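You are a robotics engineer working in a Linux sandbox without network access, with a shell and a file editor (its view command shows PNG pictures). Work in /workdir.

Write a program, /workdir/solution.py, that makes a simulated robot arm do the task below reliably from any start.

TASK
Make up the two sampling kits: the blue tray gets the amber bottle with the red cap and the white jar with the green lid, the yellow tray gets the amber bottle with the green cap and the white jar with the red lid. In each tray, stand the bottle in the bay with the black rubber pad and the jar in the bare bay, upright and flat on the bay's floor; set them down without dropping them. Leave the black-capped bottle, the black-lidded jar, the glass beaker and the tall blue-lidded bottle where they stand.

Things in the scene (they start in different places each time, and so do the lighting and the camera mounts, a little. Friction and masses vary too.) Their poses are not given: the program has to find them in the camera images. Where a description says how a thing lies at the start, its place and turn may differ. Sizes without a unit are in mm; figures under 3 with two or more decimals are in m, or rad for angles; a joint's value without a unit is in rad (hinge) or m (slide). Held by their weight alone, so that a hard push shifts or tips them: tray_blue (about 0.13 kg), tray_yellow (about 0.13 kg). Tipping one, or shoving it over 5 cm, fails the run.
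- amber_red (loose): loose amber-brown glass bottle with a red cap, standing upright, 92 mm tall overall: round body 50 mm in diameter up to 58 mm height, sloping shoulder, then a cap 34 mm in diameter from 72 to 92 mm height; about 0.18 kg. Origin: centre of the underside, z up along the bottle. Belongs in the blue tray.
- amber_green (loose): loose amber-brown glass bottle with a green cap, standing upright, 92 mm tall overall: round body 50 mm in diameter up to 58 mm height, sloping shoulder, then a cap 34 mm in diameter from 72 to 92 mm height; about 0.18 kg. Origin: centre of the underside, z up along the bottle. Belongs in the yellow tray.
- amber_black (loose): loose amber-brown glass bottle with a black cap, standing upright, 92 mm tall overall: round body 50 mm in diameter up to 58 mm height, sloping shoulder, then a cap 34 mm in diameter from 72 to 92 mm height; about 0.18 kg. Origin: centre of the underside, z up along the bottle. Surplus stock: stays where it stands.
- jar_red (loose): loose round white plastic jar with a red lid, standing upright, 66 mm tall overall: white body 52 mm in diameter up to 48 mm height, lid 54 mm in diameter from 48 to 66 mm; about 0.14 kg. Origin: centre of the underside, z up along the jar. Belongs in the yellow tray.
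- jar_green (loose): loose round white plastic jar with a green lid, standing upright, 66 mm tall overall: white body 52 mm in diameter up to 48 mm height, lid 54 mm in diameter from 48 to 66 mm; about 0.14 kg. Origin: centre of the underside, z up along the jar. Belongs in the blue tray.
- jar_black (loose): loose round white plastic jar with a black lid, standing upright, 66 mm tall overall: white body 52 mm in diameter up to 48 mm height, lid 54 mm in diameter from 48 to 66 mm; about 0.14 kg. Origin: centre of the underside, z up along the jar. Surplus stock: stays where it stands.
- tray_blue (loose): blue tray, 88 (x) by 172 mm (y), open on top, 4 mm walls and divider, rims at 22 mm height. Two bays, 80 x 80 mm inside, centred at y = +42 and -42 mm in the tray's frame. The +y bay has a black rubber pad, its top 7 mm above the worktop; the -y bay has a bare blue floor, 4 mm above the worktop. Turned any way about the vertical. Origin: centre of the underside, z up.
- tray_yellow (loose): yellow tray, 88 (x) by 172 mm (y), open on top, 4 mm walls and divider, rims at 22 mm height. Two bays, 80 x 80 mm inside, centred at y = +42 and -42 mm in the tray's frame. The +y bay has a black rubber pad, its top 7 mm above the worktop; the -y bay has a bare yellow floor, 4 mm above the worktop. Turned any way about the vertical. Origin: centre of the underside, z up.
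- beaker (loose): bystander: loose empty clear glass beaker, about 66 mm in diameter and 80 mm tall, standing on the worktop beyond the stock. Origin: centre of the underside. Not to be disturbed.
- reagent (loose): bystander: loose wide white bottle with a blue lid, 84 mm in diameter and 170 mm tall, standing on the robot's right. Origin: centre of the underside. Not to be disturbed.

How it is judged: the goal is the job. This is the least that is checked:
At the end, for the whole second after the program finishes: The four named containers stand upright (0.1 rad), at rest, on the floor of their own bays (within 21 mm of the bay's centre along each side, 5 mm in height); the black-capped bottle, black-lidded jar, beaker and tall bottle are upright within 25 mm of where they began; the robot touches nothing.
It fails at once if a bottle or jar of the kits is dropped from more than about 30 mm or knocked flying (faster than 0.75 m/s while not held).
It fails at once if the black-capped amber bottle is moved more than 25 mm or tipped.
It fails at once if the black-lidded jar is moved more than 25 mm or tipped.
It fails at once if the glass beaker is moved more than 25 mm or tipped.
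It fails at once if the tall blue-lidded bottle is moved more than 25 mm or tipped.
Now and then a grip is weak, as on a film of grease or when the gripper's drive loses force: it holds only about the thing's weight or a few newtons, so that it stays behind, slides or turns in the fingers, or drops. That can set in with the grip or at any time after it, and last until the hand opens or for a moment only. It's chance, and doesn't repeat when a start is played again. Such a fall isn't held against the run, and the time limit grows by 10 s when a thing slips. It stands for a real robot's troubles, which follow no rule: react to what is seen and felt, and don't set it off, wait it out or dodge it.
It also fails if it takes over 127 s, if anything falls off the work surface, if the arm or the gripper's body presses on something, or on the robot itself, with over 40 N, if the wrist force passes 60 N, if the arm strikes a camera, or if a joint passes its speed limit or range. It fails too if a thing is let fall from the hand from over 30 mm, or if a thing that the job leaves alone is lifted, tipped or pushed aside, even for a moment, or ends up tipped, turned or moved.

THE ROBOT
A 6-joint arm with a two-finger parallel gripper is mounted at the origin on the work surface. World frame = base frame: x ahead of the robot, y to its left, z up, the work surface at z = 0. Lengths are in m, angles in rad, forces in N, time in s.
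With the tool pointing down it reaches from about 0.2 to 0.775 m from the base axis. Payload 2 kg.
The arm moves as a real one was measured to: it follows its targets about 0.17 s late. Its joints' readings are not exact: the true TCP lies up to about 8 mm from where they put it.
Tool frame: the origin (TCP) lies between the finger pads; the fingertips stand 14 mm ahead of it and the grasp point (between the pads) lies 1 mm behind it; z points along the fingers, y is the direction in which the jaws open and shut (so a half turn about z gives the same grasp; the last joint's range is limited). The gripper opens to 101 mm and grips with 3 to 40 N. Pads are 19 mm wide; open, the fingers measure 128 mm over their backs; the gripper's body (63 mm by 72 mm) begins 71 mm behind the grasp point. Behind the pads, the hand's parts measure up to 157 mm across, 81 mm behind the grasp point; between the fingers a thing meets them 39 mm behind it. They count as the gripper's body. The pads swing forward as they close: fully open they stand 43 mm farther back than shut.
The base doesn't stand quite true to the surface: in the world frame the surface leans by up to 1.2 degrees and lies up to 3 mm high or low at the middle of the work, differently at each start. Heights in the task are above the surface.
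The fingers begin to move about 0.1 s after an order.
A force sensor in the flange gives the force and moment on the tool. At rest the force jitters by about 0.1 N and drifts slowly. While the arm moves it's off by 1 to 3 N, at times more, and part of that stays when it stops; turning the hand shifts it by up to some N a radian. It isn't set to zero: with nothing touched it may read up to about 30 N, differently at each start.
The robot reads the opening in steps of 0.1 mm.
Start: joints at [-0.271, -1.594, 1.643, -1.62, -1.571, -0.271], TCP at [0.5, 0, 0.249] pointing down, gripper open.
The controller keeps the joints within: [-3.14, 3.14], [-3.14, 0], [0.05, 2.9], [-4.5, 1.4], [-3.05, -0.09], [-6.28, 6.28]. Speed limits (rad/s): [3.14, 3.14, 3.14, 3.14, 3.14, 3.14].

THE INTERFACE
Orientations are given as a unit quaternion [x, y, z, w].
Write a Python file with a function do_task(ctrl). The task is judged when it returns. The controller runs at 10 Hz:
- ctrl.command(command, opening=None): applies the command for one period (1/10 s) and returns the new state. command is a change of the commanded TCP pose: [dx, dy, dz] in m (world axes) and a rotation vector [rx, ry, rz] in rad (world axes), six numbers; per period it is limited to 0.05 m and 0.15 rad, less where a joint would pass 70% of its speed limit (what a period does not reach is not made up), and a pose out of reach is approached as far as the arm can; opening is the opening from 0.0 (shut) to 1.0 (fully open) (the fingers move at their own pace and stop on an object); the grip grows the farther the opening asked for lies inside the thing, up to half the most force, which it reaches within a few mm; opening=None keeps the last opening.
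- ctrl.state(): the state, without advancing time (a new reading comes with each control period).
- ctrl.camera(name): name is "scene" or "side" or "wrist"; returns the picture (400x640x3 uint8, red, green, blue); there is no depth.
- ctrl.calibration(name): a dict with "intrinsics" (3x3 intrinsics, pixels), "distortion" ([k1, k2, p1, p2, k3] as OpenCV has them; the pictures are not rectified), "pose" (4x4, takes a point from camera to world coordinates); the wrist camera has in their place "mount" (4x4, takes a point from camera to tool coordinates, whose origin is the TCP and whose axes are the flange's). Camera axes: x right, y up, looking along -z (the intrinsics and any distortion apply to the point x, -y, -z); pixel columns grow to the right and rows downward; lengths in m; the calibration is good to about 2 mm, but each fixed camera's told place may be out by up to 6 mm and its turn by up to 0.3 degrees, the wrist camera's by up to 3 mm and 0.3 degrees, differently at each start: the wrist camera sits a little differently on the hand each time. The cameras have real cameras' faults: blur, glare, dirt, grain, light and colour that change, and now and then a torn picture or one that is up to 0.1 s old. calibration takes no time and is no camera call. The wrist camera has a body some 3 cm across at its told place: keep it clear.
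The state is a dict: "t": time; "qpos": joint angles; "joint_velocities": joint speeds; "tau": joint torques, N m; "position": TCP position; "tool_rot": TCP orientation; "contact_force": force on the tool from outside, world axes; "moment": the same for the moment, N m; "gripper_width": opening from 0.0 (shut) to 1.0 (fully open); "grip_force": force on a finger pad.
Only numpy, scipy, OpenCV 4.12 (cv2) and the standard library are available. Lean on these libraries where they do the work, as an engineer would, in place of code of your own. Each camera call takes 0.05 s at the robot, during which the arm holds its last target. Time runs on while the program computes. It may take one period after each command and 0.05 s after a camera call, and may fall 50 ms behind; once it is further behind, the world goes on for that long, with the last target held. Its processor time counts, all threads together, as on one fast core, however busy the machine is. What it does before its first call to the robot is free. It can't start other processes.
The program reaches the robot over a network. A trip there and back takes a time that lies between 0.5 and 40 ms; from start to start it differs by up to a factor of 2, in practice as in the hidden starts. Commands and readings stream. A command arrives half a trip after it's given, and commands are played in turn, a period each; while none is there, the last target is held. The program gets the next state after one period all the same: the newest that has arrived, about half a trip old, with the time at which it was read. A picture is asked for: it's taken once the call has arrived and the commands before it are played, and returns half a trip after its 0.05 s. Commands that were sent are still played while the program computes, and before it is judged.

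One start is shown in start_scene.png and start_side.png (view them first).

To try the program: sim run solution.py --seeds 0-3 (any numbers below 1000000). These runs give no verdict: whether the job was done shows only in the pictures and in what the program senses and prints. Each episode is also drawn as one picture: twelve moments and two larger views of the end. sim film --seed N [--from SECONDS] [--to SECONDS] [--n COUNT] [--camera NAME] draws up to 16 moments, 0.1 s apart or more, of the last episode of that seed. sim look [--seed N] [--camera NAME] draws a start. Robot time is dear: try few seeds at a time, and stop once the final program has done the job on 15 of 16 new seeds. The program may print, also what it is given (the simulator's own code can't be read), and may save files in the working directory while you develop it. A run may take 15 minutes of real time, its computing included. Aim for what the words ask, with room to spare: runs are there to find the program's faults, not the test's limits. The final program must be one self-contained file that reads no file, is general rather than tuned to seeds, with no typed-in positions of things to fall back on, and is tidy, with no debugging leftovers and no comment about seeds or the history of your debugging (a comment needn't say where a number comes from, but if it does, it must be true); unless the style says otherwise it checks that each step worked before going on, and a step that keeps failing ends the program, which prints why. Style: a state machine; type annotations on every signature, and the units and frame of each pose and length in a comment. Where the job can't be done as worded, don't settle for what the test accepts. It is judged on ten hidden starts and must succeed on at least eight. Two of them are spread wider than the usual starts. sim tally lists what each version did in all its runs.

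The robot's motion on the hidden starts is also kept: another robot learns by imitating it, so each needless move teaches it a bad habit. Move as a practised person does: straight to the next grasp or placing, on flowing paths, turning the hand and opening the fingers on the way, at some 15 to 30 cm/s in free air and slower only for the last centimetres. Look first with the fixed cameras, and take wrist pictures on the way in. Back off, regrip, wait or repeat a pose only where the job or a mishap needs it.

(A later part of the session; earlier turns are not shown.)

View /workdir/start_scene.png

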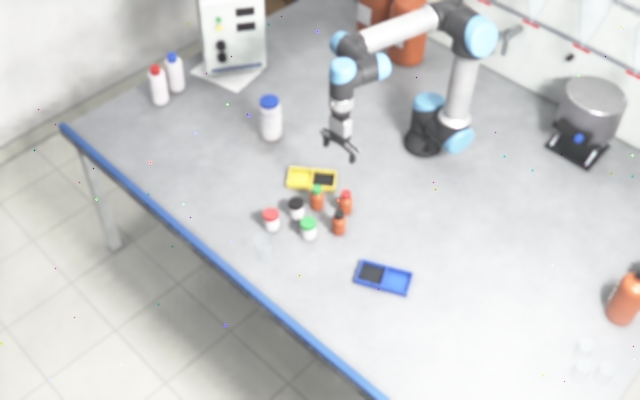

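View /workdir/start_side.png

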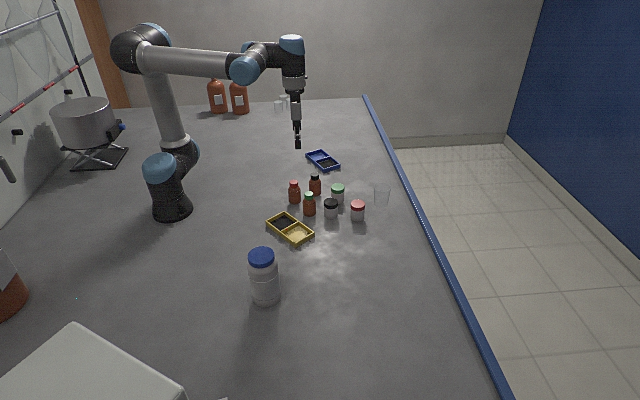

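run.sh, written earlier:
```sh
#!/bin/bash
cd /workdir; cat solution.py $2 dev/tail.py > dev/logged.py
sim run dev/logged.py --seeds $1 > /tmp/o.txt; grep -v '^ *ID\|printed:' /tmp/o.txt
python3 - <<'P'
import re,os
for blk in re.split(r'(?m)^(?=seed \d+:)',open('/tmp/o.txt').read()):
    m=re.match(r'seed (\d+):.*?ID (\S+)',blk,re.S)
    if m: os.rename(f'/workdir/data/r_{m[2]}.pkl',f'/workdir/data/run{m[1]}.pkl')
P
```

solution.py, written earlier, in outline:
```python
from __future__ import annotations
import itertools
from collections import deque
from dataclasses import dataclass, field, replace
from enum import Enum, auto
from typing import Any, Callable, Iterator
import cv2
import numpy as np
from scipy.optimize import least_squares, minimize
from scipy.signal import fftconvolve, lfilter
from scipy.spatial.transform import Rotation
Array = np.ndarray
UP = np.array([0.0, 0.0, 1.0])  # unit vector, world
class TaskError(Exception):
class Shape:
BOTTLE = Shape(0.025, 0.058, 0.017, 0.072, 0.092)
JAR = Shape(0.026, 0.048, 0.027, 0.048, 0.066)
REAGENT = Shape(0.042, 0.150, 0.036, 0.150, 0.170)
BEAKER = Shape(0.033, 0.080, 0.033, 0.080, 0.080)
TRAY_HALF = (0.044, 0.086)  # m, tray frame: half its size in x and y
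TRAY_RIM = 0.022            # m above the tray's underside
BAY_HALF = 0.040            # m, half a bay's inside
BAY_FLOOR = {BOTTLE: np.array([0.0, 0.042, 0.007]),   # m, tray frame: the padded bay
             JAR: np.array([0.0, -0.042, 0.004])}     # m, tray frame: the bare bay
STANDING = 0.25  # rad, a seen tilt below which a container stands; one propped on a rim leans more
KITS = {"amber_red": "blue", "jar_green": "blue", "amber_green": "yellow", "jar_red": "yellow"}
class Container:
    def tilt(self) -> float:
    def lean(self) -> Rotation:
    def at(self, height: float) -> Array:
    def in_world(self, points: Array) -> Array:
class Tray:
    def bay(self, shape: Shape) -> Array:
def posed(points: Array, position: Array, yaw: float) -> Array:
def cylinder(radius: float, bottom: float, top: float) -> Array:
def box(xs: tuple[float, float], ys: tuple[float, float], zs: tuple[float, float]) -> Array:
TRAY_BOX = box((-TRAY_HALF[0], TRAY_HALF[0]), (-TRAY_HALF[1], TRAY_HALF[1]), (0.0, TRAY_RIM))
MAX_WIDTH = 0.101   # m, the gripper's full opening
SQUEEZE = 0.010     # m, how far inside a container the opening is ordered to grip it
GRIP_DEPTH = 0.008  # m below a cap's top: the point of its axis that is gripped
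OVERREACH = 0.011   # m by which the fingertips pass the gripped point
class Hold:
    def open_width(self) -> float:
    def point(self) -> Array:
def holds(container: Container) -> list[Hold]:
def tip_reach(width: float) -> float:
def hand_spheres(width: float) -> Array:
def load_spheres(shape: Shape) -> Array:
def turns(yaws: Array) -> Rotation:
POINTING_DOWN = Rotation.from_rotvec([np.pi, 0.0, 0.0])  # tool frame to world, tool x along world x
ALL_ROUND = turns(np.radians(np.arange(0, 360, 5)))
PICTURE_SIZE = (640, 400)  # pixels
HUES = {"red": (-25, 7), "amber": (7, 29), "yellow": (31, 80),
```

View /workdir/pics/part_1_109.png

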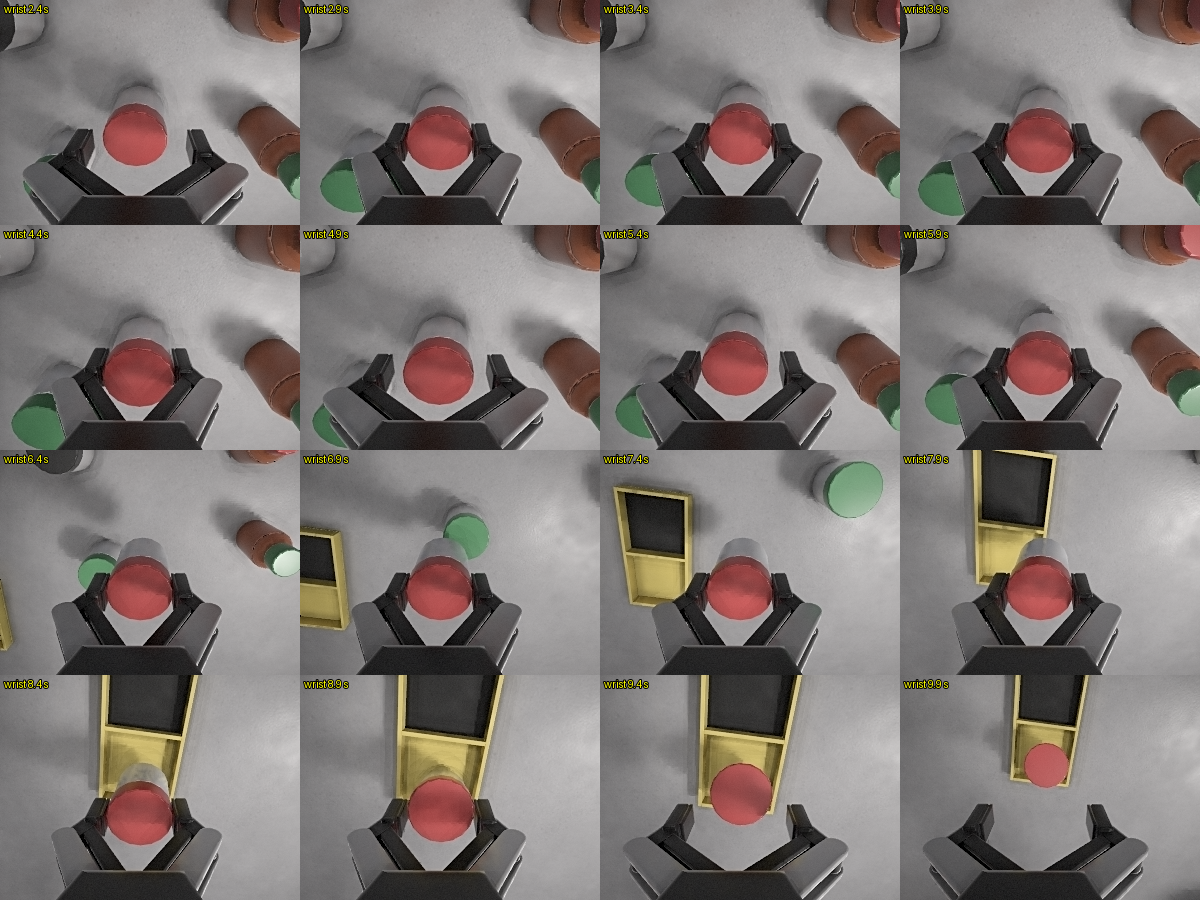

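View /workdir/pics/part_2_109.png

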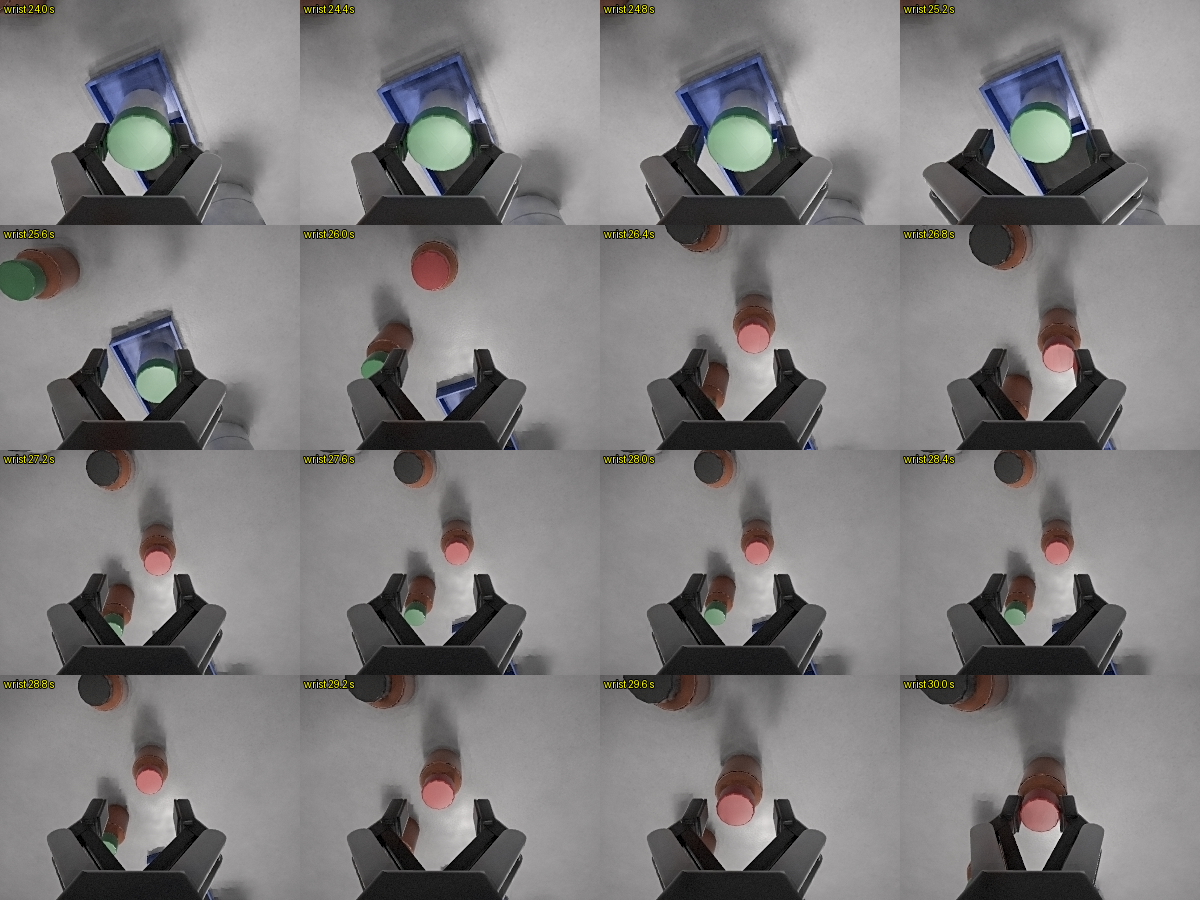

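```bash
cd /workdir && cat dev/run.sh dev/show.py; ls dev; cat dev/tail.py 2>/dev/null; cat dev/t5.py; dev/run.sh 109
```

```text
#!/bin/bash
cd /workdir; cat solution.py $2 dev/tail.py > dev/logged.py
sim run dev/logged.py --seeds $1 > /tmp/o.txt; grep -v '^ *ID\|printed:' /tmp/o.txt
python3 - <<'P'
import re,os
for blk in re.split(r'(?m)^(?=seed \d+:)',open('/tmp/o.txt').read()):
    m=re.match(r'seed (\d+):.*?ID (\S+)',blk,re.S)
    if m: os.rename(f'/workdir/data/r_{m[2]}.pkl',f'/workdir/data/run{m[1]}.pkl')
P
import sys,pickle,numpy as np
np.set_printoptions(precision=1,suppress=True,linewidth=200)
d=pickle.load(open(f'/workdir/data/run{sys.argv[1]}.pkl','rb'))
t0,t1=map(float,sys.argv[2:4]) if len(sys.argv)>2 else (0,0)
for c,o,s,n in d['L']:
    if t0<=s['t']<=t1: print(f"{s['t']:.2f} {n:8s}",c[:3]*1000,f"{c[5]:.2f}",o and round(o*101),s['position']*1000,s['contact_force'],f"w{s['gripper_width']*101:.1f} g{s['grip_force']:.1f}")
for t,st,n,a,r in d['F']:
    if len(sys.argv)<3 or t0<=t<=t1: print(f'{t:.2f}',st,n,a[:3]*1000,None if r is None else (r-a)*1000)
drop.py
ease.py
hue.py
logged.py
probe.py
probe2.py
run.sh
show.py
t1.py
t2.py
t3.py
t4.py
t5.py
tail.py
v1.py
v2.py
vis.py
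weak.py
wr.py

_do=do_task
class _Log:
    def __init__(s,c): s.c=c; s.L=[]; s.P=[]
    def command(s,d,o=None):
        st=s.c.command(d,o); s.L.append((np.array(d),o,st,_STATE[0])); return st
    def state(s): return s.c.state()
    def calibration(s,n): return s.c.calibration(n)
    def camera(s,n):
        a=s.c.state(); im=s.c.camera(n); s.P.append((n,a,im,_STATE[0])); return im
_STATE=['']
def _wrap(n,f):
    def g(self): _STATE[0]=n; _JOB[:]=[self]; return f(self)
    return g
_JOB=[]
for _s in State:
    _n=_s.name.lower()
    if hasattr(KitJob,_n): setattr(KitJob,_n,_wrap(_n,getattr(KitJob,_n)))
_lc,_lt=locate_cap,locate_tray
_F=[]
def locate_cap(v,c,*a,**k):
    r=_lc(v,c,*a,**k); _F.append((_JOB[0].robot.state['t'],_STATE[0],c.name,np.r_[c.position,c.axis],None if r is None else np.r_[r.position,r.axis])); return r
def locate_tray(v,c,*a,**k):
    r=_lt(v,c,*a,**k); _F.append((_JOB[0].robot.state['t'],_STATE[0],c.colour,np.r_[c.position,c.yaw],None if r is None else np.r_[r.position,r.yaw])); return r
def do_task(ctrl):
    import pickle,traceback
    c=_Log(ctrl)
    try: _do(c)
    except Exception: print(traceback.format_exc())
    finally:
        cal={n:ctrl.calibration(n) for n in ('scene','side','wrist')}
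        name=f"{cal['scene']['pose'][0,3]:.5f}"
        j=_JOB[0]
        pickle.dump(dict(L=c.L,P=[(n,a,cv2.imencode('.jpg',im,[1,97,cv2.IMWRITE_JPEG_SAMPLING_FACTOR,0x111111])[1],st) for n,a,im,st in c.P],F=_F,cal=cal,C={n:k.position for n,k in j.containers.items()},T={n:(t.position,t.yaw) for n,t in j.trays.items()}),open(f'/workdir/data/r_{name}.pkl','wb')); print('ID',name)
import sys,pickle,time,glob; sys.path.insert(0,'.')
from solution import *
cv2.setNumThreads(1)
def load(d):
    T=np.eye(4); T[:3,:3]=Rotation.from_quat(d['state']['tool_rot']).as_matrix(); T[:3,3]=d['state']['position']
    return [View(Camera(d[n+'_cal']),np.mean(d[n][:k],0,dtype=np.float32),T,.101) for n,k in (('scene',2),('side',3),('wrist',1))]
if __name__=='__main__':
  R=pickle.load(open('data/res.pkl','rb')); T=[]
  for s in range(30):
    d=pickle.load(open(f'data/s{s}.pkl','rb'))
    t=time.process_time(); V=load(d); C,Tr=map_worktop(V,V[1]); t=time.process_time()-t
    diff={n:round(float(np.linalg.norm(c.position-R[s][n][0])*1000)) for n,c in list(C.items())+[('tray_'+k,v) for k,v in Tr.items()] if n!='beaker'}
    P=np.array([c.position for n,c in C.items() if n!='beaker'])
    D=np.linalg.norm(P[:,None]-P,axis=2)+np.eye(len(P))
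    print(s,f'{t:.2f}',{n:v for n,v in diff.items() if v>6},C['beaker'].position.round(3),'beaker gap',np.linalg.norm(P-C['beaker'].position,axis=1).min().round(3),'min gap',D.min().round(3))
    v=V[1]; im=cv2.resize(np.clip((v.image[...,::-1]-1)*300+128,0,255).astype(np.uint8),None,fx=3,fy=3)
    for u in v.project(cylinder(.033,0,.08)+C['beaker'].position)[::4]: cv2.circle(im,((u+.5)*3).astype(int),1,(0,0,255),-1)
    im=im[450:720,960:1290].copy(); cv2.putText(im,str(s),(5,20),0,.7,(0,0,255),2); T.append(im)
  cv2.imwrite('pics/m0.png',np.vstack([np.hstack(T[i:i+6]) for i in range(0,30,6)]))
seed 109: ran (31.32 s, 0.38 s of it while the program computed)
  peaks (forces smoothed over 0.04 s; joint_speed as a share of its limit): {'wrist_N': 14.85, 'joint_speed': 0.23}
      6.6 s  jar_red stands in the yellow tray
     13.1 s  jar_green stands in the blue tray
     14.7 s  amber_red: its cap is not where it was expected
     16.2 s  amber_red is found standing
     21.7 s  amber_red stands in the blue tray
     28.5 s  amber_green stands in the yellow tray
     29.9 s  both kits are made up
seed 109 drawn, picture: /workdir/pics/film_84_109.png
1 run
```

```bash
cd /workdir && python3 dev/show.py 109; cat > dev/t6.py <<'E'
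import sys,pickle,glob,re; sys.path.insert(0,'.')
from solution import *
np.set_printoptions(precision=1,suppress=True,linewidth=200)
def tool(st):
    T=np.eye(4); T[:3,:3]=Rotation.from_quat(st['tool_rot']).as_matrix(); T[:3,3]=st['position']; return T
def survey_views(d):
    V=[]
    for n in ('scene','side','wrist'):
        ps=[p for p in d['P'] if p[0]==n and p[3]=='survey']
        V.append(View(Camera(d['cal'][n]),np.mean([cv2.imdecode(p[2],1) for p in ps],0,dtype=np.float32),tool(ps[0][1]),.101))
    return V
if __name__=='__main__':
  d=pickle.load(open(f'data/run{sys.argv[1]}.pkl','rb'))
  V=survey_views(d); C,T=map_worktop(V,V[1])
  ims=[]
  for v in V:
    im=cv2.resize(np.clip(v.image[...,::-1]*130,0,255).astype(np.uint8),None,fx=3,fy=3)
    for c in C.values():
        for u in v.project(cylinder(c.shape.cap_radius,c.shape.height,c.shape.height)+c.position): cv2.circle(im,((u+.5)*3).astype(int),1,(255,255,0),-1)
    for t in T.values():
        for u in v.project(posed(TRAY_BOX,t.position,t.yaw)): cv2.circle(im,((u+.5)*3).astype(int),2,(0,0,255),-1)
    c=(v.project(np.array([.52,0,.03]))*3).astype(int)
    ims.append(cv2.getRectSubPix(im,(800,500),tuple(map(float,c))) if not v.on_wrist else cv2.resize(im,(800,500)))
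  cv2.imwrite('pics/s.png',np.vstack([np.hstack(ims[:2]),np.hstack([ims[2],ims[2]*0])]))
E
python3 dev/t6.py 109
```

View /workdir/pics/s.png

```text
1.24 reach jar_red [572. -20.   0.] [ 0.2 -6.2  0.2  0.   0.   0. ]
1.49 reach jar_red [572.2 -26.2   0.2] [-0.3  0.3  2.4  0.   0.   0. ]
1.95 reach jar_red [571.9 -25.9   2.6] [ 0.2 -0.1 -0.2  0.   0.   0. ]
4.60 carry yellow [508. 308.   0.] [   7.3    6.3    1.  -171.6]
4.85 carry yellow [515.3 314.3   1. ] [-0.3  1.1  0.1 -3.5]
6.60 release jar_red [476.3 331.2   1.1] [ 0.6 -4.3 -0.   0.   0.   0. ]
6.60 release jar_red [476.9 326.9   1.1] [ 0.   0.1  0.   0.2 -1.2 -0. ]
7.85 reach jar_green [540.  72.   0.] [ 2.1 -4.6  1.9  0.   0.   0. ]
8.11 reach jar_green [542.1  67.4   1.9] [-1.1 -2.1 -1.9  0.   0.   0. ]
8.56 reach jar_green [541.   65.3   0. ] [-0.4  0.4 -0.   0.   0.   0. ]
11.51 carry blue [ 448. -324.    0.] [ -2.4 -19.9   3.4  -9.4]
11.76 carry blue [ 445.6 -343.9    3.4] [ -2.6   3.    1.9 -63. ]
13.12 release jar_green [ 470.  -308.8   10.5] [ 1.8 -4.8  3.3  0.   0.   0. ]
13.12 release jar_green [ 471.8 -313.6   13.8] [-0.3 -0.7  0.2  7.7 10.7 -0.1]
14.27 reach amber_red [ 644. -128.    0.] None
14.42 reach amber_red [ 644. -128.    0.] None
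14.57 reach amber_red [ 644. -128.    0.] None
14.72 reach amber_red [ 644. -128.    0.] None
16.23 search amber_red [ 644.2 -153.    10.7] [-1.3 -0.1 -2.1  0.   0.   0. ]
16.23 search amber_red [ 642.9 -153.1    8.5] [ 0.1 -1.2 -1.  -5.4 13.4 -0.1]
16.23 search blue [ 443.  -340.9    5.3] [ 3.8 -4.   0.8 42. ]
16.76 reach amber_red [ 642.9 -153.1    8.5] [-0.3 -0.  -0.7  0.   0.   0. ]
17.01 reach amber_red [ 642.6 -153.1    7.8] [-0.2  0.1 -0.1  0.   0.   0. ]
17.46 reach amber_red [ 642.3 -153.     7.7] [-0.7  0.4 -0.7  0.   0.   0. ]
20.11 carry blue [ 446.8 -344.9    6.1] [ 4.8  3.7 -0.1 14.3]
20.47 carry blue [ 451.6 -341.3    6. ] [-0.9 -0.9  0.1  0. ]
21.72 release amber_red [ 425.5 -375.7   16.8] [ 2.8 -1.6  0.7  0.   0.   0. ]
21.72 release amber_red [ 428.3 -377.2   17.4] [ 0.5 -2.1  0.1 -4.9 22.9 -0.3]
22.87 reach amber_green [ 516. -140.    0.] [ 0.6 -8.7 -4.2  0.   0.   0. ]
23.12 reach amber_green [ 516.6 -148.7   -4.2] [ 1.9 -1.8  5.8  0.   0.   0. ]
23.27 reach amber_green [ 518.5 -150.5    1.5] [ 0.5 -0.5  2.6  0.   0.   0. ]
23.62 reach amber_green [ 518.5 -150.5    1.5] [ 0.8 -0.2  2.8  0.   0.   0. ]
26.48 carry yellow [515.  315.4   1.1] [ 4.3 -0.2  0.1 -6.4]
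26.82 carry yellow [519.3 315.2   1.3] [ 0.7  0.9 -0.6 -3.5]
28.48 release amber_green [558.9 299.9   3.6] [ 1.4 -3.9  0.3  0.   0.   0. ]
28.48 release amber_green [560.3 296.    3.9] [  2.4  -1.1   0.1 -26.1  12.3  -0.4]
```

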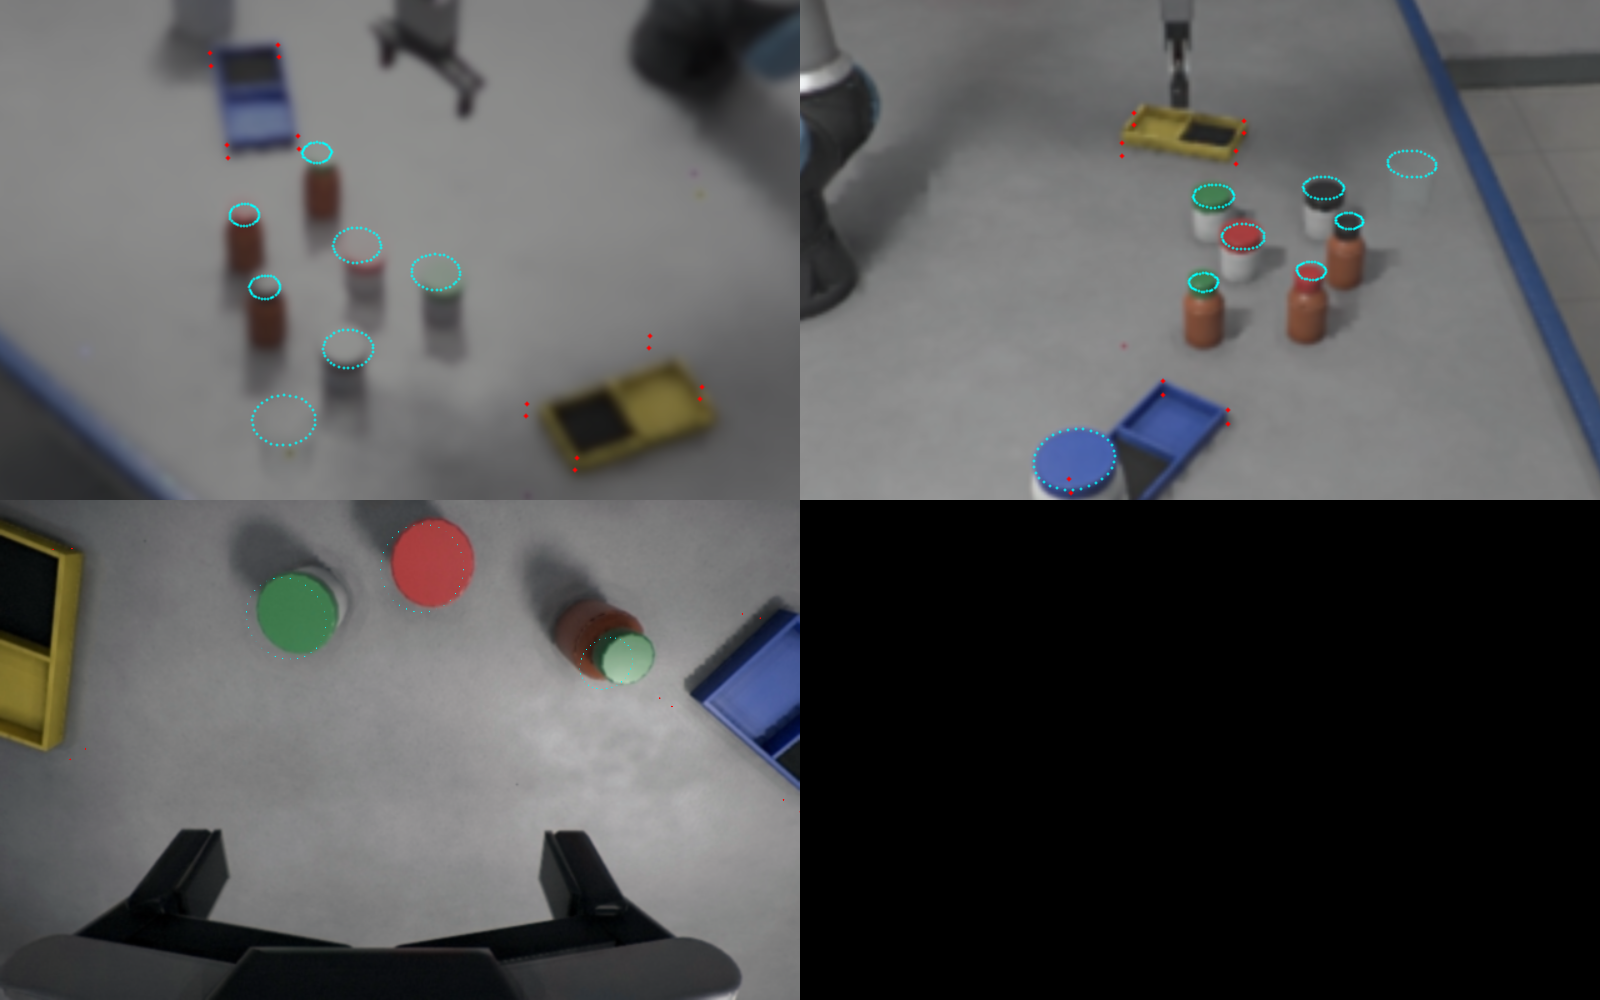

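```bash
cd /workdir && cat > dev/t7.py <<'E'
import sys,pickle,glob,re; sys.path.insert(0,'.'); sys.path.insert(0,'dev')
from t6 import *
for f in sorted(glob.glob('data/run*.pkl')):
    d=pickle.load(open(f,'rb'))
    try: V=survey_views(d); C,T=map_worktop(V,V[1])
    except Exception as e: print(f,e); continue
    out={}
    done=set()
    for t,st,n,a,r in d['F']:
        if r is None: continue
        if st=='reach' and n not in done: out[n]=r[:3]-C[n].position
        elif st=='carry' and n not in done: out[n]=np.r_[r[:3]-T[n].position,(r[3]-T[n].yaw+np.pi)%(2*np.pi)-np.pi]
        if st!='reach': done|={k for k in out if k in C}
    print(f[8:-4],' '.join(f"{n[:1]+n.split('_')[-1][:1]}{(v*1000).round().astype(int)}" for n,v in out.items()))
E
python3 dev/t7.py
```

```text
data/run10.pkl OpenCV(4.12.0) /io/opencv/modules/imgcodecs/src/loadsave.cpp:1268: error: (-215:Assertion failed) buf.checkVector(1, CV_8U) > 0 in function 'imdecode_'

109 jr[ 0 -6  2] yy[  12    8    1 -185] jg[ 1 -6  0] bb[  3 -18   6 -16] ar[ -2 -25   7] ag[  3 -11   4]
data/run11.pkl OpenCV(4.12.0) /io/opencv/modules/imgcodecs/src/loadsave.cpp:1268: error: (-215:Assertion failed) buf.checkVector(1, CV_8U) > 0 in function 'imdecode_'

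data/run12.pkl OpenCV(4.12.0) /io/opencv/modules/imgcodecs/src/loadsave.cpp:1268: error: (-215:Assertion failed) buf.checkVector(1, CV_8U) > 0 in function 'imdecode_'

data/run13.pkl OpenCV(4.12.0) /io/opencv/modules/imgcodecs/src/loadsave.cpp:1268: error: (-215:Assertion failed) buf.checkVector(1, CV_8U) > 0 in function 'imdecode_'

data/run14.pkl OpenCV(4.12.0) /io/opencv/modules/imgcodecs/src/loadsave.cpp:1268: error: (-215:Assertion failed) buf.checkVector(1, CV_8U) > 0 in function 'imdecode_'

data/run15.pkl OpenCV(4.12.0) /io/opencv/modules/imgcodecs/src/loadsave.cpp:1268: error: (-215:Assertion failed) buf.checkVector(1, CV_8U) > 0 in function 'imdecode_'

data/run16.pkl OpenCV(4.12.0) /io/opencv/modules/imgcodecs/src/loadsave.cpp:1268: error: (-215:Assertion failed) buf.checkVector(1, CV_8U) > 0 in function 'imdecode_'

data/run17.pkl OpenCV(4.12.0) /io/opencv/modules/imgcodecs/src/loadsave.cpp:1268: error: (-215:Assertion failed) buf.checkVector(1, CV_8U) > 0 in function 'imdecode_'

data/run18.pkl OpenCV(4.12.0) /io/opencv/modules/imgcodecs/src/loadsave.cpp:1268: error: (-215:Assertion failed) buf.checkVector(1, CV_8U) > 0 in function 'imdecode_'

Traceback (most recent call last):
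  File "/workdir/dev/t7.py", line 12, in <module>
    elif st=='carry' and n not in done: out[n]=np.r_[r[:3]-T[n].position,(r[3]-T[n].yaw+np.pi)%(2*np.pi)-np.pi]
                                                           ~^^^
KeyError: 'jar_red'
```

```bash
cd /workdir && sed -i 's/\[cv2.imdecode(p\[2\],1) for p in ps\]/[dec(p[2]) for p in ps]/; s/^def survey_views/def dec(x): return x if x.ndim==3 else cv2.imdecode(x,1)\ndef survey_views/' dev/t6.py && sed -i "s/st=='carry' and n not in done/st=='carry' and n in T/" dev/t7.py && python3 dev/t7.py
```

```text
10 ag[-1 -8  1] yy[ 4 -7  7  0] jr[  1 -12   2] ar[ 2 -4  3] bb[-5 -5  3 37] jg[ -2 -11   1]
109 jr[ 0 -6  2] yy[  12    8    1 -185] jg[ 1 -6  0] bb[  3 -18   6 -16] ar[ -2 -25   7] ag[  3 -11   4]
11 jr[ 1 -1 -4] yy[ -3  -6   2 -36] ar[ 0 -4 -1] bb[  2  -1   1 -89] ag[ 2 -5 -2] jg[-1 -5 -2]
12 ar[3 0 2] bb[ 2  1  3 23] jr[ 1 -2  1] yy[ 6 -1  8 76] ag[ 1 -2  2] jg[ 7 -3  2]
13 jr[ 5 -3  3] yy[ 4 -6  5 -1] ag[ 3 -3  2] ar[ 4 -1  2] bb[ 5  0  7 -4] jg[ 5 -5  2]
14 jr[ 0 -6  1] yy[ 9 -5  6 28] ar[  2 -12   1] bb[-2 -8  6 21] jg[-1 -1  0] ag[ -2 -13   3]
15 jg[ 1 -5  1] bb[ 3 -3  2 28] ag[ 1 -8  0] yy[  0  -6  10 -62] jr[ 4 -2 -1] ar[ 1 -5  0]
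16 jg[ 0 -5  5] bb[ -1  -8  11 -16] jr[ -1 -13   5] yy[  4  -6   6 -11] ag[-1 -5  4] ar[-1 -6  6]
17 jg[ 1 -1  4] bb[  8   3  11 -84] ag[0 0 5] yy[ 4 -2  6 51] jr[4 0 5] ar[ 4 -1  4]
18 ag[ 1 -9  4] yy[  2  -9   4 -11] jr[  1 -13   8] ar[  2 -16  10] bb[ 3 -8  5  2] jg[ -2 -11   5]
19 jr[ 5 -2  3] yy[  0   3   7 -51] ag[ 3  2 -2] ar[ 2 -6  4] bb[ 3 -3  3 27] jg[ 1  1 -3]
20 jr[ 1 -1  0] yy[ -2   5   2 -21] ag[1 2 2] ar[0 1 2] bb[  0  -2  10 -11] jg[3 3 5]
21 ag[ 0 -1  3] yy[-1 -8 11 30] ar[1 0 5] jg[ 6 -3  1] bb[11  4  2 45] jr[ 5 -3  5]
22 ar[ 3 -2 -2] bb[  8   2   2 -49] ag[  89 -275   24] jg[16  0 -1] jr[11 -6 -2] yy[ 6 -8  3 85]
23 jr[ 6 -5  3] yy[ 8  3  5 43] ag[ 5 -5  4] ar[ 4 -5  7] bb[ 12  -7  10 -82] jg[ 7 -4  5]
24 jg[ 5  5 -1] bb[2 0 0 0] ag[5 8 1] yy[  3  -2  -1 -35] jr[7 5 2] ar[7 2 4]
25 ar[-1 -3  2] bb[ -5 -16   4  77] jr[-1 -4  3] yy[  0  -4   4 -70] jg[ 1 -2  1] ag[ 2 -2  3]
26 ag[ 0 -4  4] yy[ -6  -9   5 -65] jg[ 0 -2  2] bb[ 0 -1 -1 40] jr[ 2 -7  0]
27 ag[-108 -184    4] yy[  -6  -30    4 -229] jg[-1 -4  0] bb[  2   1   4 -54] ar[ 0 -6  5] jr[-1  4  0]
28 jg[ 2 -2 -1] bb[  4 -10   4  69] jr[  4 -10   4] yy[  7   1   5 -37] ag[ 2 -2  0] ar[ 2 -3  2]
3 jg[-1  1  0] bb[ 2  2  3 41] jr[-2  1 -1] yy[ 0 -3  1 55] ag[-3 -2 -1] ar[-3 -2 -2]
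4 jg[ 4 -1  2] bb[  9   0   1 -48] ar[ 6 -3  3] ag[ 5 -3  2] yy[  5  -3   5 -53] jr[ 8 -1  2]
5 ag[ 1 -1 -4] yy[ 4 -9 -1  4] jr[ 3  2 -2] jg[ 5  1 -2] bb[  7   0   4 -28] ar[5 1 1]
6 ar[ 0 -1  8] bb[-1 -3  7  2] jr[-1 -2  5] yy[-4  3  6  7] jg[ 2 -8  7] ag[-5 -3  4]
7 ar[3 0 2] bb[ 6 -9  1 10] jr[ 8 -6  6] yy[   9   -2   10 -118] jg[ 7 -6  5] ag[ 7 -5  4]
8 jr[-1  1  2]
9 jg[ 3 -8  1] bb[  3 -14   6  35] ar[ 5 -4  2] jr[ 2 -5  0] yy[ 9 -6  2 38] ag[ 4 -9 -1]
```

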